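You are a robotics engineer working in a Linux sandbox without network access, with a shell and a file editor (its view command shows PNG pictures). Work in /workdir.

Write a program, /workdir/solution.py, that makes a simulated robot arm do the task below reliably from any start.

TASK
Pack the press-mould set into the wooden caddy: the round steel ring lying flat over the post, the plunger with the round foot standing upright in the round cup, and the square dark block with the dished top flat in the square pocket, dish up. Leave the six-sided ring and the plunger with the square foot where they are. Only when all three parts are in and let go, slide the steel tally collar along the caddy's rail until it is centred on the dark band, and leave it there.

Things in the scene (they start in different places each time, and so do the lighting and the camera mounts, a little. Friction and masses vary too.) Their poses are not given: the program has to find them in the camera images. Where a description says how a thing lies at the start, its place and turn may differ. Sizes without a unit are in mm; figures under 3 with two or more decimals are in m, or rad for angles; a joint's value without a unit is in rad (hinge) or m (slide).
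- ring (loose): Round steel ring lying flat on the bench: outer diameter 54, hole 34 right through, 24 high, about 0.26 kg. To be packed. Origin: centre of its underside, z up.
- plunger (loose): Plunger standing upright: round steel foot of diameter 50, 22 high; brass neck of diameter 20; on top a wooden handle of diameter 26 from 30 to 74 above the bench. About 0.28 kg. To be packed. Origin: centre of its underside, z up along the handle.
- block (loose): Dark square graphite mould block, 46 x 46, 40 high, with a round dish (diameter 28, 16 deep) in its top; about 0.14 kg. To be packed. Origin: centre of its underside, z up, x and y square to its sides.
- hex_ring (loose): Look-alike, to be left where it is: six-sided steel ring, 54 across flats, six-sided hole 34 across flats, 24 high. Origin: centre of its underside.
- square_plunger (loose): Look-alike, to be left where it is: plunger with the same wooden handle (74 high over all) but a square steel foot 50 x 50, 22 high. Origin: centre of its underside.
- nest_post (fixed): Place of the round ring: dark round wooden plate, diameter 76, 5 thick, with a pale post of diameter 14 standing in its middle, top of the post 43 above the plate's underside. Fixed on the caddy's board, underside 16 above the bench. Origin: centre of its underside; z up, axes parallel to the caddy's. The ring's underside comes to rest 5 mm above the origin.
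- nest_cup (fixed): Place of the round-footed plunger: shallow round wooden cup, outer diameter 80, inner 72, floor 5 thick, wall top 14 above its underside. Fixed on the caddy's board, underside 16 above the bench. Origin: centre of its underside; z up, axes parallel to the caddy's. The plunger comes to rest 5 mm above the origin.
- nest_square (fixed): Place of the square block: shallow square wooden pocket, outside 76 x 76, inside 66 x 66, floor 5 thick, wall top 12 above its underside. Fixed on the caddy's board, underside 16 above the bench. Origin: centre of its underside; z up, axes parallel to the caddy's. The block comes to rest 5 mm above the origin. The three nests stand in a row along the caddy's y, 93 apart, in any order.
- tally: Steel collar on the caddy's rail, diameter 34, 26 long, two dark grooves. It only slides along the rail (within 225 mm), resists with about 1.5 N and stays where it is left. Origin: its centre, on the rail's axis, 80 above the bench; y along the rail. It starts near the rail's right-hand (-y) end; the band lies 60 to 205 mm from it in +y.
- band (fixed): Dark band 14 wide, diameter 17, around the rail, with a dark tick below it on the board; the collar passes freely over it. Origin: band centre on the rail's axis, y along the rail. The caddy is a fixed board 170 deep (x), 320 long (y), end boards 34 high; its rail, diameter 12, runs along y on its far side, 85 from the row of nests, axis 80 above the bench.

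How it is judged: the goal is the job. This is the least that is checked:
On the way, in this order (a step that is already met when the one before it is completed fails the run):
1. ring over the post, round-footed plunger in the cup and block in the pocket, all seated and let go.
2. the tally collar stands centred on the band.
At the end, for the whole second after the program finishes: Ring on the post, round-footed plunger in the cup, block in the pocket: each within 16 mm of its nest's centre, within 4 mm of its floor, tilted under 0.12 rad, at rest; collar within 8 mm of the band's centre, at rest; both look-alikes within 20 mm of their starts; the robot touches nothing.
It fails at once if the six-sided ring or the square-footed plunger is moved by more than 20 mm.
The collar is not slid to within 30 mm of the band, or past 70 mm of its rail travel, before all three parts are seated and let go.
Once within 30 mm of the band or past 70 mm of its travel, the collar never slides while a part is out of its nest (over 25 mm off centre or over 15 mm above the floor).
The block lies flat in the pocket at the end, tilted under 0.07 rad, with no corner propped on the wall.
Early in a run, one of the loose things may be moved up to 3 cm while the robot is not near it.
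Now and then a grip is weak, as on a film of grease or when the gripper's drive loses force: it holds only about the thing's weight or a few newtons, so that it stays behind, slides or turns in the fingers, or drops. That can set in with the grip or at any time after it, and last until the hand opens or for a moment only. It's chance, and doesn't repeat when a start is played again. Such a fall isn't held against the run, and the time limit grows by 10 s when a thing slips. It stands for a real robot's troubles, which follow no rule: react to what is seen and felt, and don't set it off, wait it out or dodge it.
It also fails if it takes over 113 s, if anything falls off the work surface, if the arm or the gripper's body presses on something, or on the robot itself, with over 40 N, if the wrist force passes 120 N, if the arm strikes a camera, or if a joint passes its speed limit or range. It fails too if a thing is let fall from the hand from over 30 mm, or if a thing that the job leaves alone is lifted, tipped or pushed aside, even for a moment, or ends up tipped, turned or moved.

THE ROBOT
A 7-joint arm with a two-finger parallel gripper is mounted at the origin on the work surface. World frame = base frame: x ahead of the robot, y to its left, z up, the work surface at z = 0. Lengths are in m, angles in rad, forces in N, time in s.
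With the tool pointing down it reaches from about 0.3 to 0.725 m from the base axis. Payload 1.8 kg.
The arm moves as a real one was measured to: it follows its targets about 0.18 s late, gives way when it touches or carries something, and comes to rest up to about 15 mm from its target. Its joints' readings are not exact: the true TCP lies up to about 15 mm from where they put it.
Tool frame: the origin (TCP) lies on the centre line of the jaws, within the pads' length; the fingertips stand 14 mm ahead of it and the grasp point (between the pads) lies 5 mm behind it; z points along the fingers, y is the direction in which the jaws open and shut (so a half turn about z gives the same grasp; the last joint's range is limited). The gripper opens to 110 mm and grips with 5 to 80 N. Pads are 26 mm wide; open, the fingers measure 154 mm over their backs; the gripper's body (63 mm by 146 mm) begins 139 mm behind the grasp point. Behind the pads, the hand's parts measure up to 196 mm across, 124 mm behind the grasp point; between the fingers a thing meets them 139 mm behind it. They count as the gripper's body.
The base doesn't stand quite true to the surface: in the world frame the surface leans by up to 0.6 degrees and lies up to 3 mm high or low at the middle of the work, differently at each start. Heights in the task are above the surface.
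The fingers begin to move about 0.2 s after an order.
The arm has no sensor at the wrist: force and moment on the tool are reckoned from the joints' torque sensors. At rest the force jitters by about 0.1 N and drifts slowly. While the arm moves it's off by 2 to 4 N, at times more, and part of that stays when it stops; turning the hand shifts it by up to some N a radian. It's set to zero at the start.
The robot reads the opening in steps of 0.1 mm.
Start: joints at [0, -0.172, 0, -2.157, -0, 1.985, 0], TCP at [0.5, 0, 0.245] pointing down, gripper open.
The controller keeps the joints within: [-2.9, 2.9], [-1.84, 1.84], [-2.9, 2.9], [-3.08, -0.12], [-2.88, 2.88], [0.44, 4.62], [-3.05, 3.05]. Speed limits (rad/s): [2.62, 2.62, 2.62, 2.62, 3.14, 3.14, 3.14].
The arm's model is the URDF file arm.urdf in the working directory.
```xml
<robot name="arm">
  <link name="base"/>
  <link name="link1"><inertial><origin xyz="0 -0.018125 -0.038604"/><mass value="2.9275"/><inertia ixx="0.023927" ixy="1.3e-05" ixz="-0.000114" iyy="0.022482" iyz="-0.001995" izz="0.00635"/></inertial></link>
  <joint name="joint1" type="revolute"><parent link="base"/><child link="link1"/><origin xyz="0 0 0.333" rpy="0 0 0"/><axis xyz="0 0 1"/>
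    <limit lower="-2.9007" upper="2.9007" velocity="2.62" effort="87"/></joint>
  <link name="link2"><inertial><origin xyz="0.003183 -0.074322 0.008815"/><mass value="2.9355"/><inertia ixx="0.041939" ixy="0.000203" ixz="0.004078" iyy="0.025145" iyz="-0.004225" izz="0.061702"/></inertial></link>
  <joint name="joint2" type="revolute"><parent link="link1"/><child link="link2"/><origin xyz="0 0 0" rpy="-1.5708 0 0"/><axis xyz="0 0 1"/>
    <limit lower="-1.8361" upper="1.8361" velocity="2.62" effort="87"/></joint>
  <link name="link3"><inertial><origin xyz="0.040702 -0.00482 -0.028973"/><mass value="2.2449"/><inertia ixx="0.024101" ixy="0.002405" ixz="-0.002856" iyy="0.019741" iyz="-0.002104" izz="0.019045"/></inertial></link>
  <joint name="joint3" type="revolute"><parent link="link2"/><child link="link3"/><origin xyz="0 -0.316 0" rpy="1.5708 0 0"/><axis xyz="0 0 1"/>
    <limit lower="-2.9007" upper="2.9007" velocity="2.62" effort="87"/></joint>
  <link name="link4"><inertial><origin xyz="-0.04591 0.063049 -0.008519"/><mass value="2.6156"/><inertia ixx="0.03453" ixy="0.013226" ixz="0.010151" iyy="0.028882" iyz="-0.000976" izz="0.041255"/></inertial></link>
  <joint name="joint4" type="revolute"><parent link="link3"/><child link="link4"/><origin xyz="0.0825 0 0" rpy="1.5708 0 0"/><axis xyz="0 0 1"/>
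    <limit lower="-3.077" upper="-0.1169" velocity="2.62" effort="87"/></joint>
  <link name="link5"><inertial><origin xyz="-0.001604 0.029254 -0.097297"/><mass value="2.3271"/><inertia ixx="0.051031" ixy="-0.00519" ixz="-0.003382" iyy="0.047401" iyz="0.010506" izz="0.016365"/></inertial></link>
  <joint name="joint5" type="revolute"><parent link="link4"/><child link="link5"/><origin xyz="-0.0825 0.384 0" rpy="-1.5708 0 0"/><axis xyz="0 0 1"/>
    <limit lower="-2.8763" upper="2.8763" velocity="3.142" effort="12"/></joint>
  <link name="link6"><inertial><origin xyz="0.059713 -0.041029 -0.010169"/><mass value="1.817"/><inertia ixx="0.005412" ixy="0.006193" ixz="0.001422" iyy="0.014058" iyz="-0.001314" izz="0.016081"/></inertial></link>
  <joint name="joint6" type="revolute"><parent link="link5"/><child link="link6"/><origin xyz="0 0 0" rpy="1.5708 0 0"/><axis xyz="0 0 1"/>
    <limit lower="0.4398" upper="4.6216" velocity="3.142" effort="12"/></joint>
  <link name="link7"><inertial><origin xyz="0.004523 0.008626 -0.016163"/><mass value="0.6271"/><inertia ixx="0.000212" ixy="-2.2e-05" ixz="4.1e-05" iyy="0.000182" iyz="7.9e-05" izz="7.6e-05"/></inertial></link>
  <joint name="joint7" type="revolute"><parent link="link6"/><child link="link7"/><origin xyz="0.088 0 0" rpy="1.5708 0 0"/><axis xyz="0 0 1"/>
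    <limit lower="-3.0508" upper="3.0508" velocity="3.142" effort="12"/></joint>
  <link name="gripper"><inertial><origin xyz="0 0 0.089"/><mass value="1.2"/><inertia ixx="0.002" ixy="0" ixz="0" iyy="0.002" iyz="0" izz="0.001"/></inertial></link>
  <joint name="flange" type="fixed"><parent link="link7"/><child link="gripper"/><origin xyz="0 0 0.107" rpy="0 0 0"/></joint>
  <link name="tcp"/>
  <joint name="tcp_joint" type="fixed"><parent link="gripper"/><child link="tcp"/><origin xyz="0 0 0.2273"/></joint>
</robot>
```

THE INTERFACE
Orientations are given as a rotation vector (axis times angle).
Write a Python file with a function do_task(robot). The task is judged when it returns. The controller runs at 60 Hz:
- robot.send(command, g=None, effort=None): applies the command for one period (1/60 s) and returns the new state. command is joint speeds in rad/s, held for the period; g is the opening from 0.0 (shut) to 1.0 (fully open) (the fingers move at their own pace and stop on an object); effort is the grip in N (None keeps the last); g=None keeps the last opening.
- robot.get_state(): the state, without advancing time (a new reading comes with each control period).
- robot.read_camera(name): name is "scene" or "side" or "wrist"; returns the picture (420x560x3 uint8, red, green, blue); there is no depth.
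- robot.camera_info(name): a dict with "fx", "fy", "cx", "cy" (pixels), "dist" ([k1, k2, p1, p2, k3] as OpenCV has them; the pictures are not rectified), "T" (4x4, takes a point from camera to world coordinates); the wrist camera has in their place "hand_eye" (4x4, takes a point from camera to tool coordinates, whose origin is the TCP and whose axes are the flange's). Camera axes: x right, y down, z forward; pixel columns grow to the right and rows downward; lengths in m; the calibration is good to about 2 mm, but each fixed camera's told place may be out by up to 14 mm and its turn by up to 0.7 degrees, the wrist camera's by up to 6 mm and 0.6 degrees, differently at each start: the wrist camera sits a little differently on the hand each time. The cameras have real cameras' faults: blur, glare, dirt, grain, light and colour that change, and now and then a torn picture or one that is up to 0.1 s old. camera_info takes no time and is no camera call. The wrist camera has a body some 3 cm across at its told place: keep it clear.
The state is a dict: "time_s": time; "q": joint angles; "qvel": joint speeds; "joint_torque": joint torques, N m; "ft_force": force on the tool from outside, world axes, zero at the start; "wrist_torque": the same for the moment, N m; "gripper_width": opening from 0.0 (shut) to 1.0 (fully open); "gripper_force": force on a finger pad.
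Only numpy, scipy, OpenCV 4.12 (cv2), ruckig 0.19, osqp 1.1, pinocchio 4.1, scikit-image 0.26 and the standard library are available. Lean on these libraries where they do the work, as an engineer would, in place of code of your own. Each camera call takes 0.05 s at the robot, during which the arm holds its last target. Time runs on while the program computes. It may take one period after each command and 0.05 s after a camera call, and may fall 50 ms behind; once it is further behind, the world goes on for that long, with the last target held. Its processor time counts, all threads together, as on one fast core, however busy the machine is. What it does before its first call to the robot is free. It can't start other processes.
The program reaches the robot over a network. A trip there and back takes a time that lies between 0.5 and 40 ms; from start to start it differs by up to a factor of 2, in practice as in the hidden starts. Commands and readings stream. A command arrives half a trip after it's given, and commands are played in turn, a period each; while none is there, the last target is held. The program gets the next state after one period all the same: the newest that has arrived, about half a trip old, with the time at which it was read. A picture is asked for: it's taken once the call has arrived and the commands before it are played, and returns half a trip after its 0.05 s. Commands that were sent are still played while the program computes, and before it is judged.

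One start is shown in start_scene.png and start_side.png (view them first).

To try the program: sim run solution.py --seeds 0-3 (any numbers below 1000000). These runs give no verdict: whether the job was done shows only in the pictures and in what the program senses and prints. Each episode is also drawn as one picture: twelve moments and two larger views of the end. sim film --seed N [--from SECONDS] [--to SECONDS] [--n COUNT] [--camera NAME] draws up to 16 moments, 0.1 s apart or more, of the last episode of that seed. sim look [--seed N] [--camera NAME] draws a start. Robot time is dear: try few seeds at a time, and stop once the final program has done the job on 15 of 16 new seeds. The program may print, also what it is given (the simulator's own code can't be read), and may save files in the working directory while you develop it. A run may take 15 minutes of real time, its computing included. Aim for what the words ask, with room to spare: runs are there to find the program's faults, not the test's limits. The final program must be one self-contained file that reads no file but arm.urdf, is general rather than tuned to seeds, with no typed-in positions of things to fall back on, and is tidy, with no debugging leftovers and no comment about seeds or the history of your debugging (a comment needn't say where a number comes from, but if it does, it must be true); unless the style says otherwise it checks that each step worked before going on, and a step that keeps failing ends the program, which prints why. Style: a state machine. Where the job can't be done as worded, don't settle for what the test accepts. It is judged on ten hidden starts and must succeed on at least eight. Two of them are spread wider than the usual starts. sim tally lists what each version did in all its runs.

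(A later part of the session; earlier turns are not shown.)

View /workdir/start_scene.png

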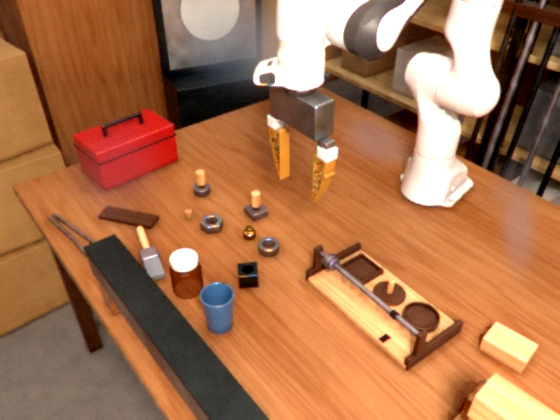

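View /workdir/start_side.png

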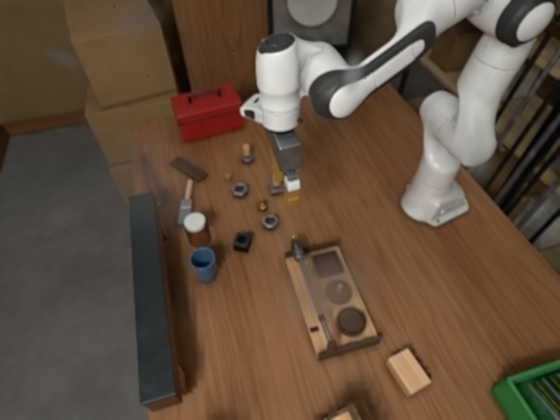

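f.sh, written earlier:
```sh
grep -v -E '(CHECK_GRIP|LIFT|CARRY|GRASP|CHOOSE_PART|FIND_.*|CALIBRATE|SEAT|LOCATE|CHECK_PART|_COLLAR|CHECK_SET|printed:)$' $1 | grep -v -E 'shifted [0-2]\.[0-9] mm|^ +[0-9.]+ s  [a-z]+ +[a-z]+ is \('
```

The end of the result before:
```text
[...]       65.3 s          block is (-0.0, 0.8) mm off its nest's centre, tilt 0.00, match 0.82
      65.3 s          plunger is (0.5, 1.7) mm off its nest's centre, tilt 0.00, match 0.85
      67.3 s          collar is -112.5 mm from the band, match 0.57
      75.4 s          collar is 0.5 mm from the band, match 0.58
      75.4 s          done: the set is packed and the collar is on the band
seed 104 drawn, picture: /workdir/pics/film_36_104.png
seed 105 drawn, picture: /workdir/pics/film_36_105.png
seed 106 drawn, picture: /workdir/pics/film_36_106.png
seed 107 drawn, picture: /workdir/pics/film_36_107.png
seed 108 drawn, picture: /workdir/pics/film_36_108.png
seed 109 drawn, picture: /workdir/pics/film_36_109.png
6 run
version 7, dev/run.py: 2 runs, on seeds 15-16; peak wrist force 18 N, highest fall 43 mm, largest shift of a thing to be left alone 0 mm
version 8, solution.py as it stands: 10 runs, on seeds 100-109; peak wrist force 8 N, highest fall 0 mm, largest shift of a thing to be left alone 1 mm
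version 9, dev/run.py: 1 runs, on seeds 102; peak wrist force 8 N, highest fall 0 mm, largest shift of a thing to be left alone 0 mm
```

```bash
cd /workdir && sim tally --help; sim film --seed 106 --from 32 --to 52 --n 16 --camera wrist; sim film --seed 100 --from 31 --to 52 --n 16 --camera wrist; cat dev/src/4_world.py
```

```text
usage: sim tally [-h] [program]

positional arguments:
  program

options:
  -h, --help  show this help message and exit
picture: /workdir/pics/part_1_106.png
picture: /workdir/pics/part_2_100.png
# ---------------------------------------------------------------------------- what is where

BENCH = Grid((0.15, -0.66), (0.92, 0.60), 0.003)
CADDY_SIGMA = (0.005, 0.005, 0.006, 0.008, 0.008, 0.025)
JAW_ROOM = 0.008          # free between each jaw and a part before it is gripped
CLUTTER_HEIGHT = 0.045    # taken for whatever has no model
TALL_CLUTTER_HEIGHT = 0.10
INNER_REACH, OUTER_REACH = 0.32, 0.70


class Trouble(Exception):
    """The job cannot go on."""


def finger_gap(points, pose, opening):
    """Distance from each point to the nearer finger, which thickens upwards, of a hand at the pose."""
    x, y, z = ((points - pose[:3]) @ rot_z(pose[3])).T
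    thickness = np.clip(0.008 + 0.37 * z, 0.008, 0.043)
    across = np.maximum(opening / 2 - np.abs(y), np.abs(y) - opening / 2 - thickness)
    return np.linalg.norm(np.maximum([np.abs(x) - 0.013, across, -z], 0), axis=0)


@dataclass
class Grasp:
    pose: np.ndarray      # of the hand
    opening: float
    risk: float           # of touching something else; under 1 is roomy


class Terrain:
    """The heights that a carried part has to clear, on the cells of BENCH."""

    def __init__(self, heights):
        def spread(radius):
            cells = 2 * round(radius / BENCH.cell) + 1
            return cv2.dilate(heights, cv2.getStructuringElement(cv2.MORPH_ELLIPSE, (cells, cells)))

        self.swept, self.below = spread(0.057), spread(0.033)      # by the fingers; by the part alone

    @staticmethod
    def _cells(a, b):
        return tuple(np.clip(BENCH.index(np.linspace(a, b, 60)).round().astype(int), 0, np.array(BENCH.size) - 1).T)

    def clear_height(self, a, b):
        return max(self.swept[self._cells(a, b)].max() + 0.018, 0.03)

    def cost(self, a, b):
        over_things = np.mean(self.below[self._cells(a, b)] > 0)
        too_close = np.linalg.norm(np.linspace(a, b, 20), axis=1).min() < INNER_REACH - 0.015
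        return np.linalg.norm(b - a) * (1 + 10 * self.clear_height(a, b) + 6 * over_things) + 9 * too_close


class World:
    """The caddy, the loose things and the clutter, in a frame that lies on the bench."""

    def __init__(self):
        self.order = self.caddy = self.collar_y = self.band_y = None
        self.things = {}
        self.odd_sum, self.odd_weight = np.zeros(BENCH.size, np.float32), np.zeros(BENCH.size, np.float32)

    @property
    def caddy_shape(self):
        return CADDIES[self.order]

    def nest(self, name, caddy=None):
        """Pose of a part that rests in its nest."""
        along = (self.order.index(name) - 1) * NEST_PITCH
        return (self.caddy if caddy is None else caddy) @ frame([0, along, NEST_FLOOR])

    def on_caddy(self, pose):
        x, y, _ = apply(np.linalg.inv(self.caddy), pose[:3, 3])
        return -0.068 < x < 0.132 and abs(y) < 0.175

    def loose(self, but=None):
        return [(SHAPES[name], pose) for name, pose in self.things.items() if name != but]

    def obstacles(self, but=None):
        collar = self.caddy @ frame([RAIL_X, self.collar_y, RAIL_Z])
        return self.loose(but) + [(self.caddy_shape, self.caddy), (COLLAR, collar)]

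    def find_caddy(self, views):
        grid, yaws = Grid((0.2, -0.25), (0.8, 0.6), 0.004), np.arange(-0.8, 0.81, 0.08)
        guesses = [(response, pose, view) for view in views
                   for response, pose in Scan(view, grid, 0.0).best(ANY_CADDY, 1, yaws)]
        if not guesses:
            return False
        response, pose, view = max(guesses, key=lambda guess: guess[0])
        self.caddy = fit(ANY_CADDY, pose, [view], CADDY_SIGMA)
        return response > 0.3

    def read_nest_order(self, views):
        """Tell from views of the whole caddy which nest stands where. Returns the match."""
        scores = Counter()
        for view in views:
            rough = fit(ANY_CADDY, self.caddy, [view], CADDY_SIGMA, reach=16)
            for order, shape in CADDIES.items():
                scores[order] += view.match(shape, fit(shape, rough, [view], np.array(CADDY_SIGMA) / 2, reach=7))[0]
        self.order = max(scores, key=scores.get)
        return scores[self.order] / len(views)

    def sight_caddy(self, views):
        sightings = []
        for view in views:
            if view.match(self.caddy_shape, self.caddy)[1] > 0.45:
                pose = fit(self.caddy_shape, self.caddy, [view], 1.5 * np.array(CADDY_SIGMA), reach=18)
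                pose = fit(self.caddy_shape, pose, [view], CADDY_SIGMA, reach=8)
                sightings.append(Sighting("caddy", self.caddy_shape, pose, view, view.match(self.caddy_shape, pose)[0]))
        return [one for one in sightings if one.merit > 0.55]

    def caddy_in(self, view):
        """The caddy's pose as this view has it, which takes out what is left of the arm's errors there."""
        view = view.without(self.loose())
        pose = fit(self.caddy_shape, self.caddy, [view], (0.002, 0.002, 0.001, 0, 0, 0.004), reach=7)
        score, share = view.match(self.caddy_shape, pose)
        return pose if score > 0.5 and share > 0.2 else self.caddy

    def identify(self, sightings):
        """Give each loose thing the place that most sightings speak for. Returns those sightings."""
        def support(one):
            return [other for other in sightings if other.name == one.name and apart(one.pose, other.pose) < 0.04]

        self.things, agreeing = {}, []
        for one in sorted(sightings, key=lambda one: -one.merit - sum(s.merit - 0.55 for s in support(one))):
            if one.name not in self.things and all(apart(one.pose, pose) > 0.04 for pose in self.things.values()):
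                self.things[one.name] = one.pose
                agreeing += support(one)
        return agreeing

    def note_clutter(self, view, weight=1.0):
        view = view.without(self.obstacles())
        seen = view.flatten(view.clear, BENCH, 0.015) * np.float32(weight)
        self.odd_sum += seen * view.flatten(view.oddness(), BENCH, 0.015)
        self.odd_weight += seen

    @property
    def clutter(self):
        return self.odd_sum / (self.odd_weight + 1e-3)

    def best_yaw(self, name, tips, yaws, opening, bias):
        """The hand's yaw that keeps the opened fingers best clear of all but the part, and the risk that is left."""
        solid = np.vstack([apply(pose, shape.points) for shape, pose in self.obstacles(but=name)])
        solid = solid[np.linalg.norm(solid[:, :2] - tips[:2], axis=1) < 0.12]
        clutter = self.clutter
        cells = np.argwhere(clutter > 0.1)
        cells = cells[np.linalg.norm(BENCH.point(cells) - tips[:2], axis=1) < 0.1]
        odd = np.c_[BENCH.point(cells), np.full(len(cells), CLUTTER_HEIGHT)]

        def risk(yaw):
            hand = np.r_[tips, yaw]
            known = 10 * np.exp(-finger_gap(solid, hand, opening).min(initial=1.0) / 0.004)
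            return known + np.sum(clutter[tuple(cells.T)] * np.exp(-finger_gap(odd, hand, opening) / 0.005)) / 15

        best = min(yaws, key=lambda yaw: risk(yaw) + bias(yaw))
        return best, risk(best)

    def plan_grasp(self, name, favoured=None):
        """A part that leans is best gripped across its lean, where its sides still stand upright."""
        part, pose = PARTS[name], self.things[name]
        tips = apply(pose, [0, 0, (part.grip_at + part.height) / 2]) - [0, 0, (part.height - part.grip_at) / 2]
        tips[2] = max(tips[2], part.grip_at)
        yaws = yaw_of(pose) + np.arange(-4, 5) * np.pi / 2 if name == "block" else np.arange(-3.0, 3.0, 0.1)
        yaws = yaws[np.abs(yaws - bearing(tips)) < 1.8]
        favoured = bearing(tips) / 2 if favoured is None else favoured

        def lean(yaw):
            return abs(rot_z(yaw)[:, 1] @ pose[:3, 2])

        opening = part.width + 2 * JAW_ROOM
        yaw, risk = self.best_yaw(name, tips, yaws, opening, lambda yaw: 0.1 * abs(yaw - favoured) + 10 * lean(yaw))
        return Grasp(np.r_[tips, yaw], opening + 0.04 * lean(yaw), risk)

    def plan_seat_yaw(self, name):
        tips, square = self.nest(name)[:3, 3] + [0, 0, PARTS[name].grip_at], yaw_of(self.caddy)
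        turns = np.array([-np.pi / 2, 0, np.pi / 2]) if name == "block" else np.arange(-1.5, 1.51, 0.1)
        opening = PARTS[name].width + 2 * JAW_ROOM
        return self.best_yaw(name, tips, square + turns, opening, lambda yaw: 0.1 * abs(yaw - square))[0]

    def heights(self, but):
        """Height of what stands on each cell. Clutter at the rim of the arm's reach is taken to be tall."""
        clutter = cv2.blur(self.clutter, (3, 3)) > 0.35
        unseen = cv2.dilate(self.odd_weight, np.ones((31, 31))) == 0
        heights = np.where(clutter | unseen, CLUTTER_HEIGHT, 0)
        radius = np.linalg.norm(BENCH.point(np.indices(BENCH.size).T), axis=2).T
        heights[clutter & (radius > OUTER_REACH)] = TALL_CLUTTER_HEIGHT
        for shape, pose in self.obstacles(but):
            for prism in shape.solids:
                corners, patch = apply(pose, prism.vertices()), np.zeros(BENCH.size, np.uint8)
                cv2.fillConvexPoly(patch, cv2.convexHull(BENCH.index(corners)[:, ::-1].round().astype(np.int32)), 1)
                heights = np.maximum(heights, patch * corners[:, 2].max())
        return heights.astype(np.float32)

    def plan_route(self, name, start):
        """Stops (x, y, height of the part's underside on the way there) from the start to the part's nest.

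        The route keeps low and over bare bench and enters the caddy by its open side, so that a part that
        slips has a short fall and lands on nothing.
        """
        terrain, nest = Terrain(self.heights(but=name)), self.nest(name)
        stops = [nest[:2, 3]]
        if np.linalg.norm(start - stops[0]) > 0.12:
            gate = apply(nest, [-0.1, 0, 0])[:2]
            gate = gate * max(1, INNER_REACH / np.linalg.norm(gate))
            vias = [np.array([x, y]) for x in np.arange(0.27, 0.68, 0.03) for y in np.arange(-0.4, 0.25, 0.03)]
            vias = [via for via in vias if np.linalg.norm(via - start) > 0.06]
            stops = [min(vias, key=lambda via: terrain.cost(start, via) + terrain.cost(via, gate)), gate] + stops
        return deque(np.r_[b, terrain.clear_height(a, b)] for a, b in zip([start] + stops, stops))

    def plan_set_down(self, name, start):
        """The nearest spot of bare bench, and the height of the part's underside on the way there."""
        terrain = Terrain(self.heights(but=name))
        spots = BENCH.point(np.argwhere(terrain.swept == 0))
        radius = np.linalg.norm(spots, axis=1)
        spots = spots[(radius > INNER_REACH) & (radius < OUTER_REACH)]
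        spot = spots[np.linalg.norm(spots - start, axis=1).argmin()]
        return spot, terrain.clear_height(start, spot)

    def is_seated(self, name, pose, caddy):
        """Does a part at the pose lie flat within its nest's walls or around its post?"""
        pose = np.linalg.inv(self.nest(name, caddy)) @ pose
        if name == "block":
            inside = np.abs(apply(pose, SHAPES[name].vertices[:4])[:, :2]).max() < 0.0345
        else:
            inside = np.linalg.norm(pose[:2, 3]) < 0.0125
        return inside and abs(pose[2, 3]) < 0.008 and tilt_of(pose) < 0.12
```

View /workdir/pics/part_1_106.png

View /workdir/pics/part_2_100.png

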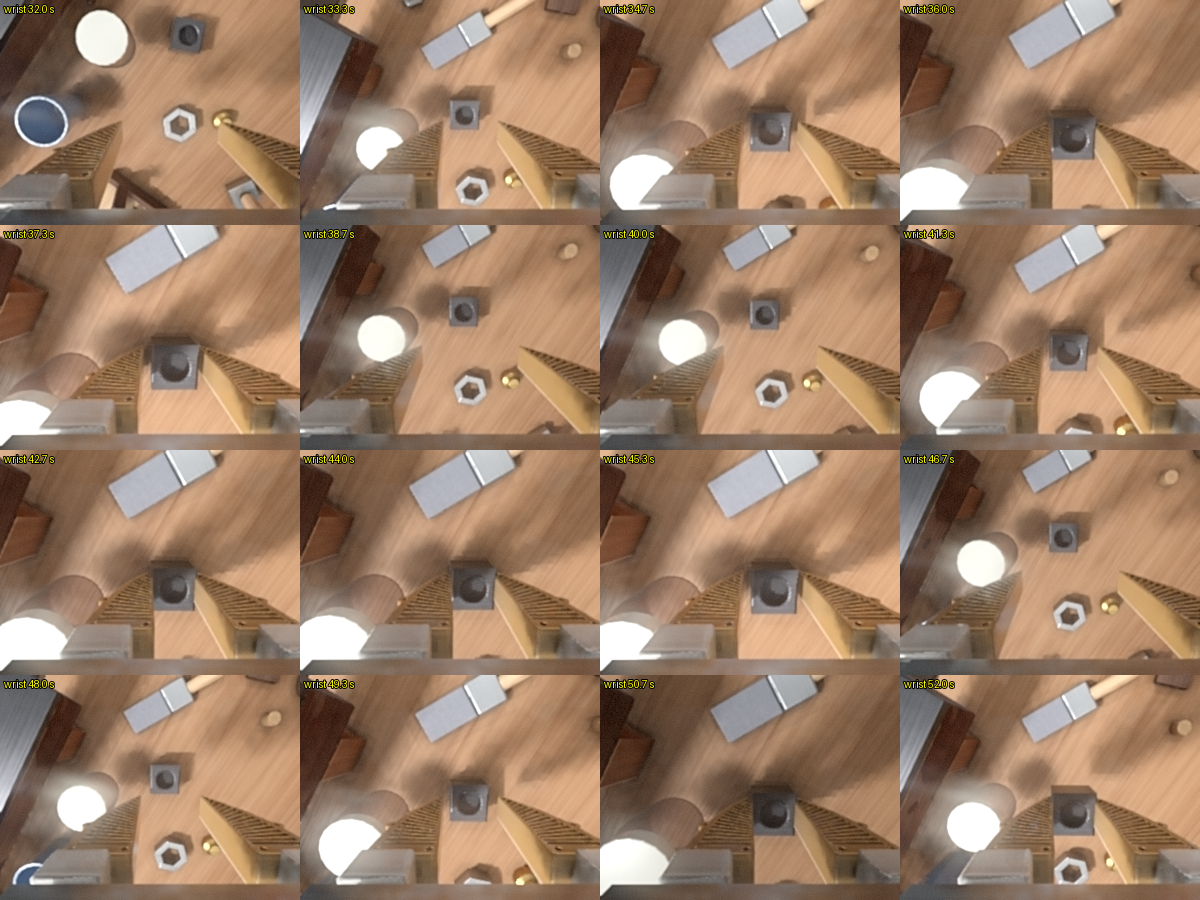

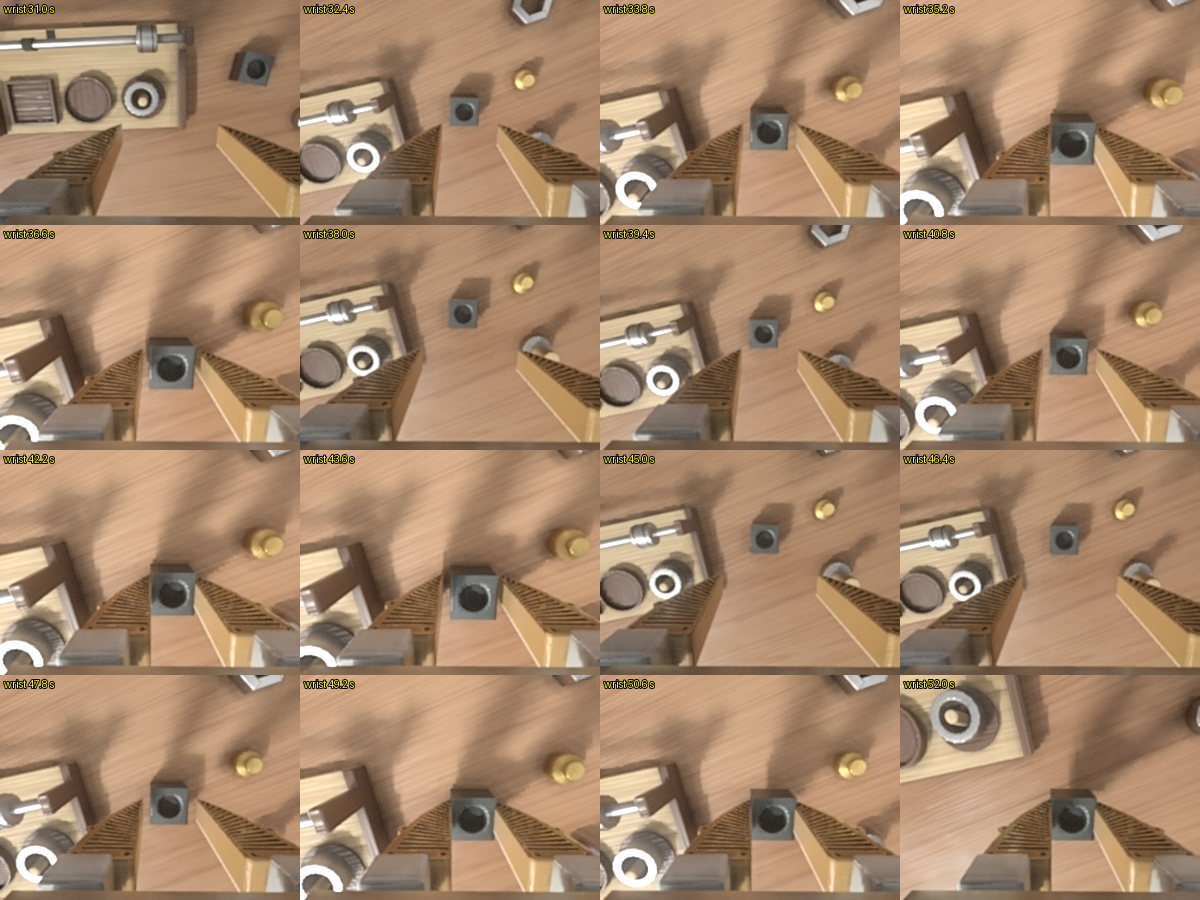

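```bash
cd /workdir && sim run dev/run.py --seeds 106 > dev/f4.log 2>&1; sh dev/f.sh dev/f4.log; sim tally | tail -2; sim film --seed 106 --from 33 --to 37 --n 4 --camera side;  sim film --seed 106 --from 33 --to 37 --n 4 --camera scene
```

```text
seed 106: ran (74.74 s, 3.25 s of it while the program computed)
  peaks (forces smoothed over 0.04 s; joint_speed as a share of its limit): {'wrist_N': 6.4, 'joint_speed': 0.57}
      12.3 s          the views agree to 0.57 pixels; the nests are for block, plunger, ring
      14.8 s          the band is 85.5 mm from the collar, match 0.52 and 0.59
      16.4 s  ring    to be gripped at [ 0.515 -0.211  0.007  0.9  ], tilt 0.00, risk 0.02
      28.3 s  ring    touched down 0.7 mm above where it should
      32.4 s  block   to be gripped at [ 0.702 -0.168  0.014 -1.054], tilt 0.00, risk 0.29
      44.1 s  block   touched down -0.9 mm above where it should
      48.6 s  plunger to be gripped at [ 0.574 -0.416  0.036 -1.3  ], tilt 0.00, risk 0.04
      61.0 s  plunger touched down -0.5 mm above where it should
      63.9 s          ring is (1.0, -0.3) mm off its nest's centre, tilt 0.00, match 0.93
      63.9 s          block is (1.2, -1.0) mm off its nest's centre, tilt 0.00, match 0.85
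      63.9 s          plunger is (0.1, -0.3) mm off its nest's centre, tilt 0.00, match 0.86
      65.8 s          collar is -85.0 mm from the band, match 0.51
      73.1 s          collar is -0.5 mm from the band, match 0.54
      73.1 s          done: the set is packed and the collar is on the band
    offsets [ -0.2 -11.4   1.3  -8.   24.6  -8.5   8.1] [-0.18 -0.36] [ 0.  -0.  -4.4 -5.4 -8.9 -0. ]
    dev/runs/r20219_30910.pkl
seed 106 drawn, picture: /workdir/pics/film_37_106.png
1 run
version 8, solution.py as it stands: 10 runs, on seeds 100-109; peak wrist force 8 N, highest fall 0 mm, largest shift of a thing to be left alone 1 mm
version 9, dev/run.py: 2 runs, on seeds 102,106; peak wrist force 8 N, highest fall 0 mm, largest shift of a thing to be left alone 0 mm
picture: /workdir/pics/part_3_106.png
picture: /workdir/pics/part_4_106.png
```

View /workdir/pics/part_3_106.png

View /workdir/pics/part_4_106.png

```bash
cd /workdir && python3 - <<'E'
import cv2,numpy as np
fs=['29_100','29_101','29_102','29_103']+['36_%d'%i for i in range(104,110)]
ims=[]
for f in fs:
    im=cv2.imread(f'pics/film_{f}.png'); ims.append(cv2.resize(im[675:],(750,281),interpolation=cv2.INTER_AREA))
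cv2.imwrite('dev/m0.png',np.vstack([np.hstack(ims[i:i+2]) for i in range(0,10,2)]))
E
```

View /workdir/dev/m0.png

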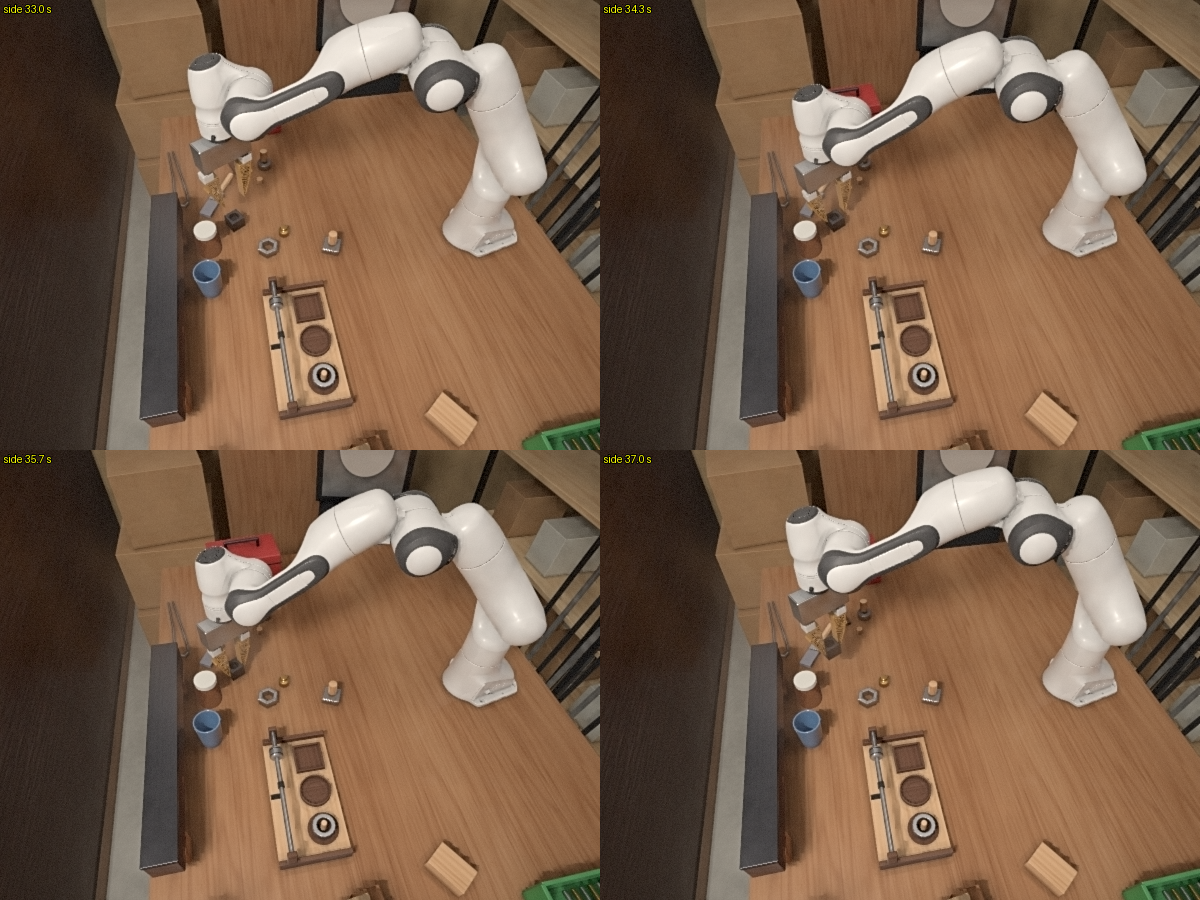

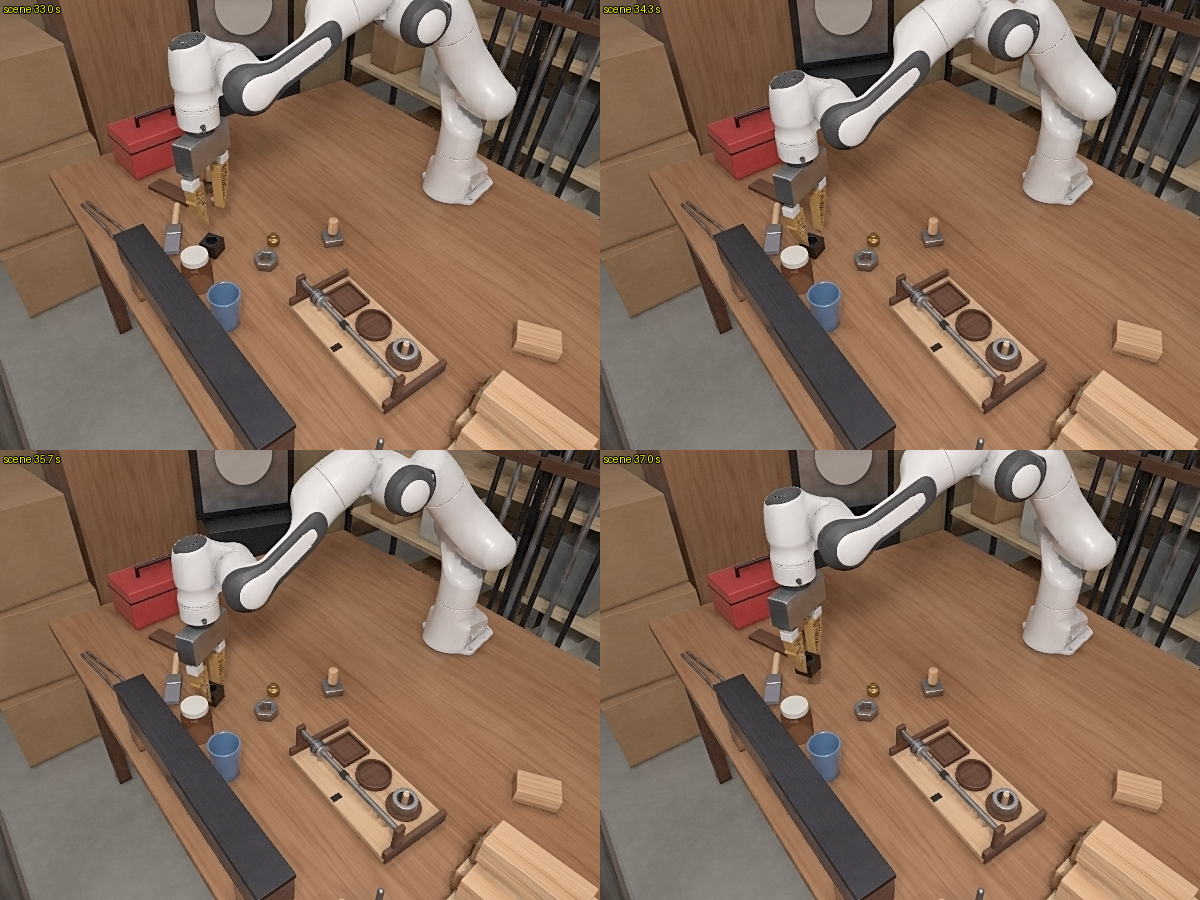

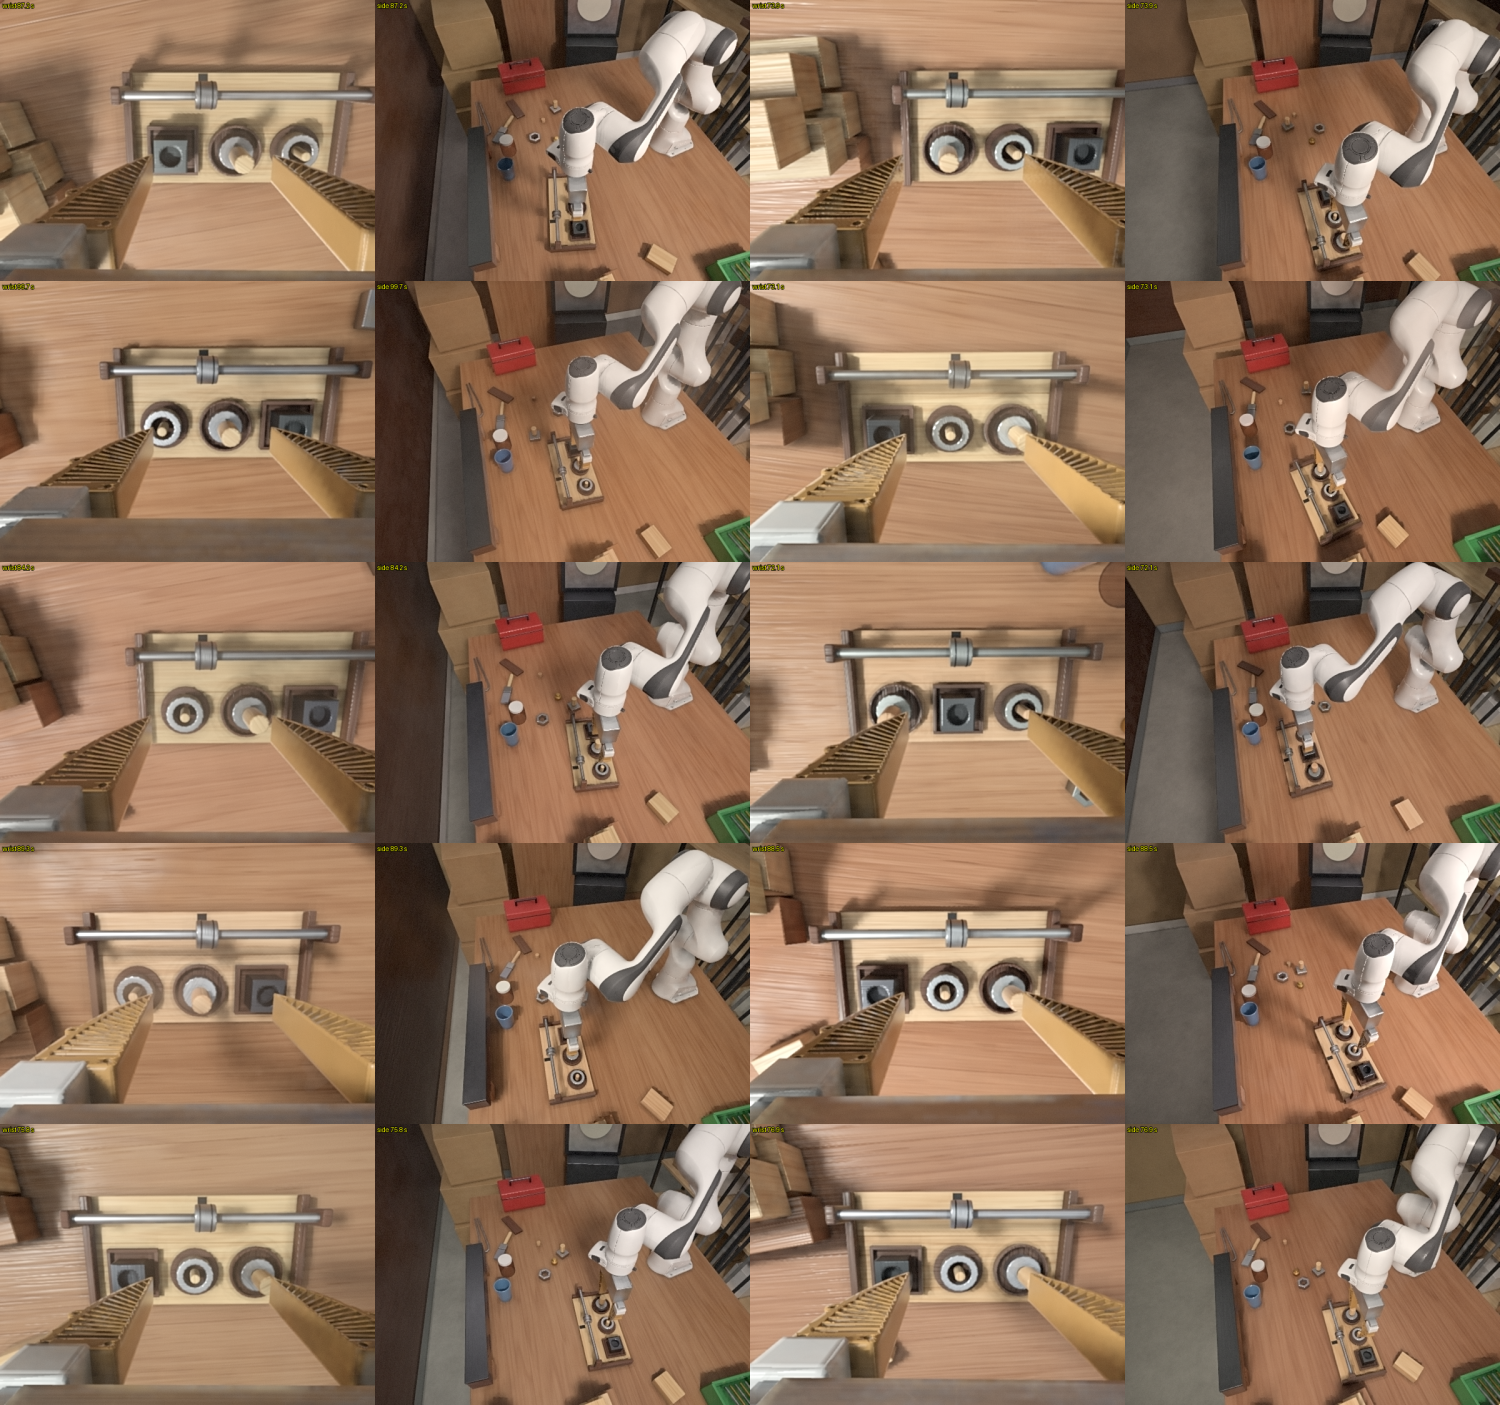

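```bash
cd /workdir && mkdir -p dev/cmp && for s in 100 101 103 104 105 107 108 109; do for w in "a 0.0 0.4" "b 69.0 71.0"; do set -- $w; f=$(sim film --seed $s --from $2 --to $3 --n 4 --camera scene | awk '{print $2}'); cp $f dev/cmp/${s}_$1.png; done; done
python3 - <<'E'
import cv2,numpy as np
def avg(f):
    im=cv2.imread(f).astype(np.float32); return np.median([im[y:y+450,x:x+600] for y in (0,450) for x in (0,600)],axis=0)
out=[]
for s in (100,101,103,104,105,107,108,109):
    a,b=avg(f'dev/cmp/{s}_a.png'),avg(f'dev/cmp/{s}_b.png')
    b=b*cv2.blur(a,(61,61))/cv2.blur(b,(61,61))
    c=(slice(140,330),slice(140,380))
    d=np.clip(128+4*(b-a),0,255)
    out.append(np.hstack([cv2.resize(x[c],None,fx=1.7,fy=1.7,interpolation=cv2.INTER_CUBIC) for x in (a,d)]))
cv2.imwrite('dev/m0.png',np.vstack([np.hstack(out[i:i+2]) for i in range(0,8,2)]))
E
```

View /workdir/dev/m0.png

```text
[ WARN:0@0.805] global loadsave.cpp:1063 imwrite_ Unsupported depth image for selected encoder is fallbacked to CV_8U.
```

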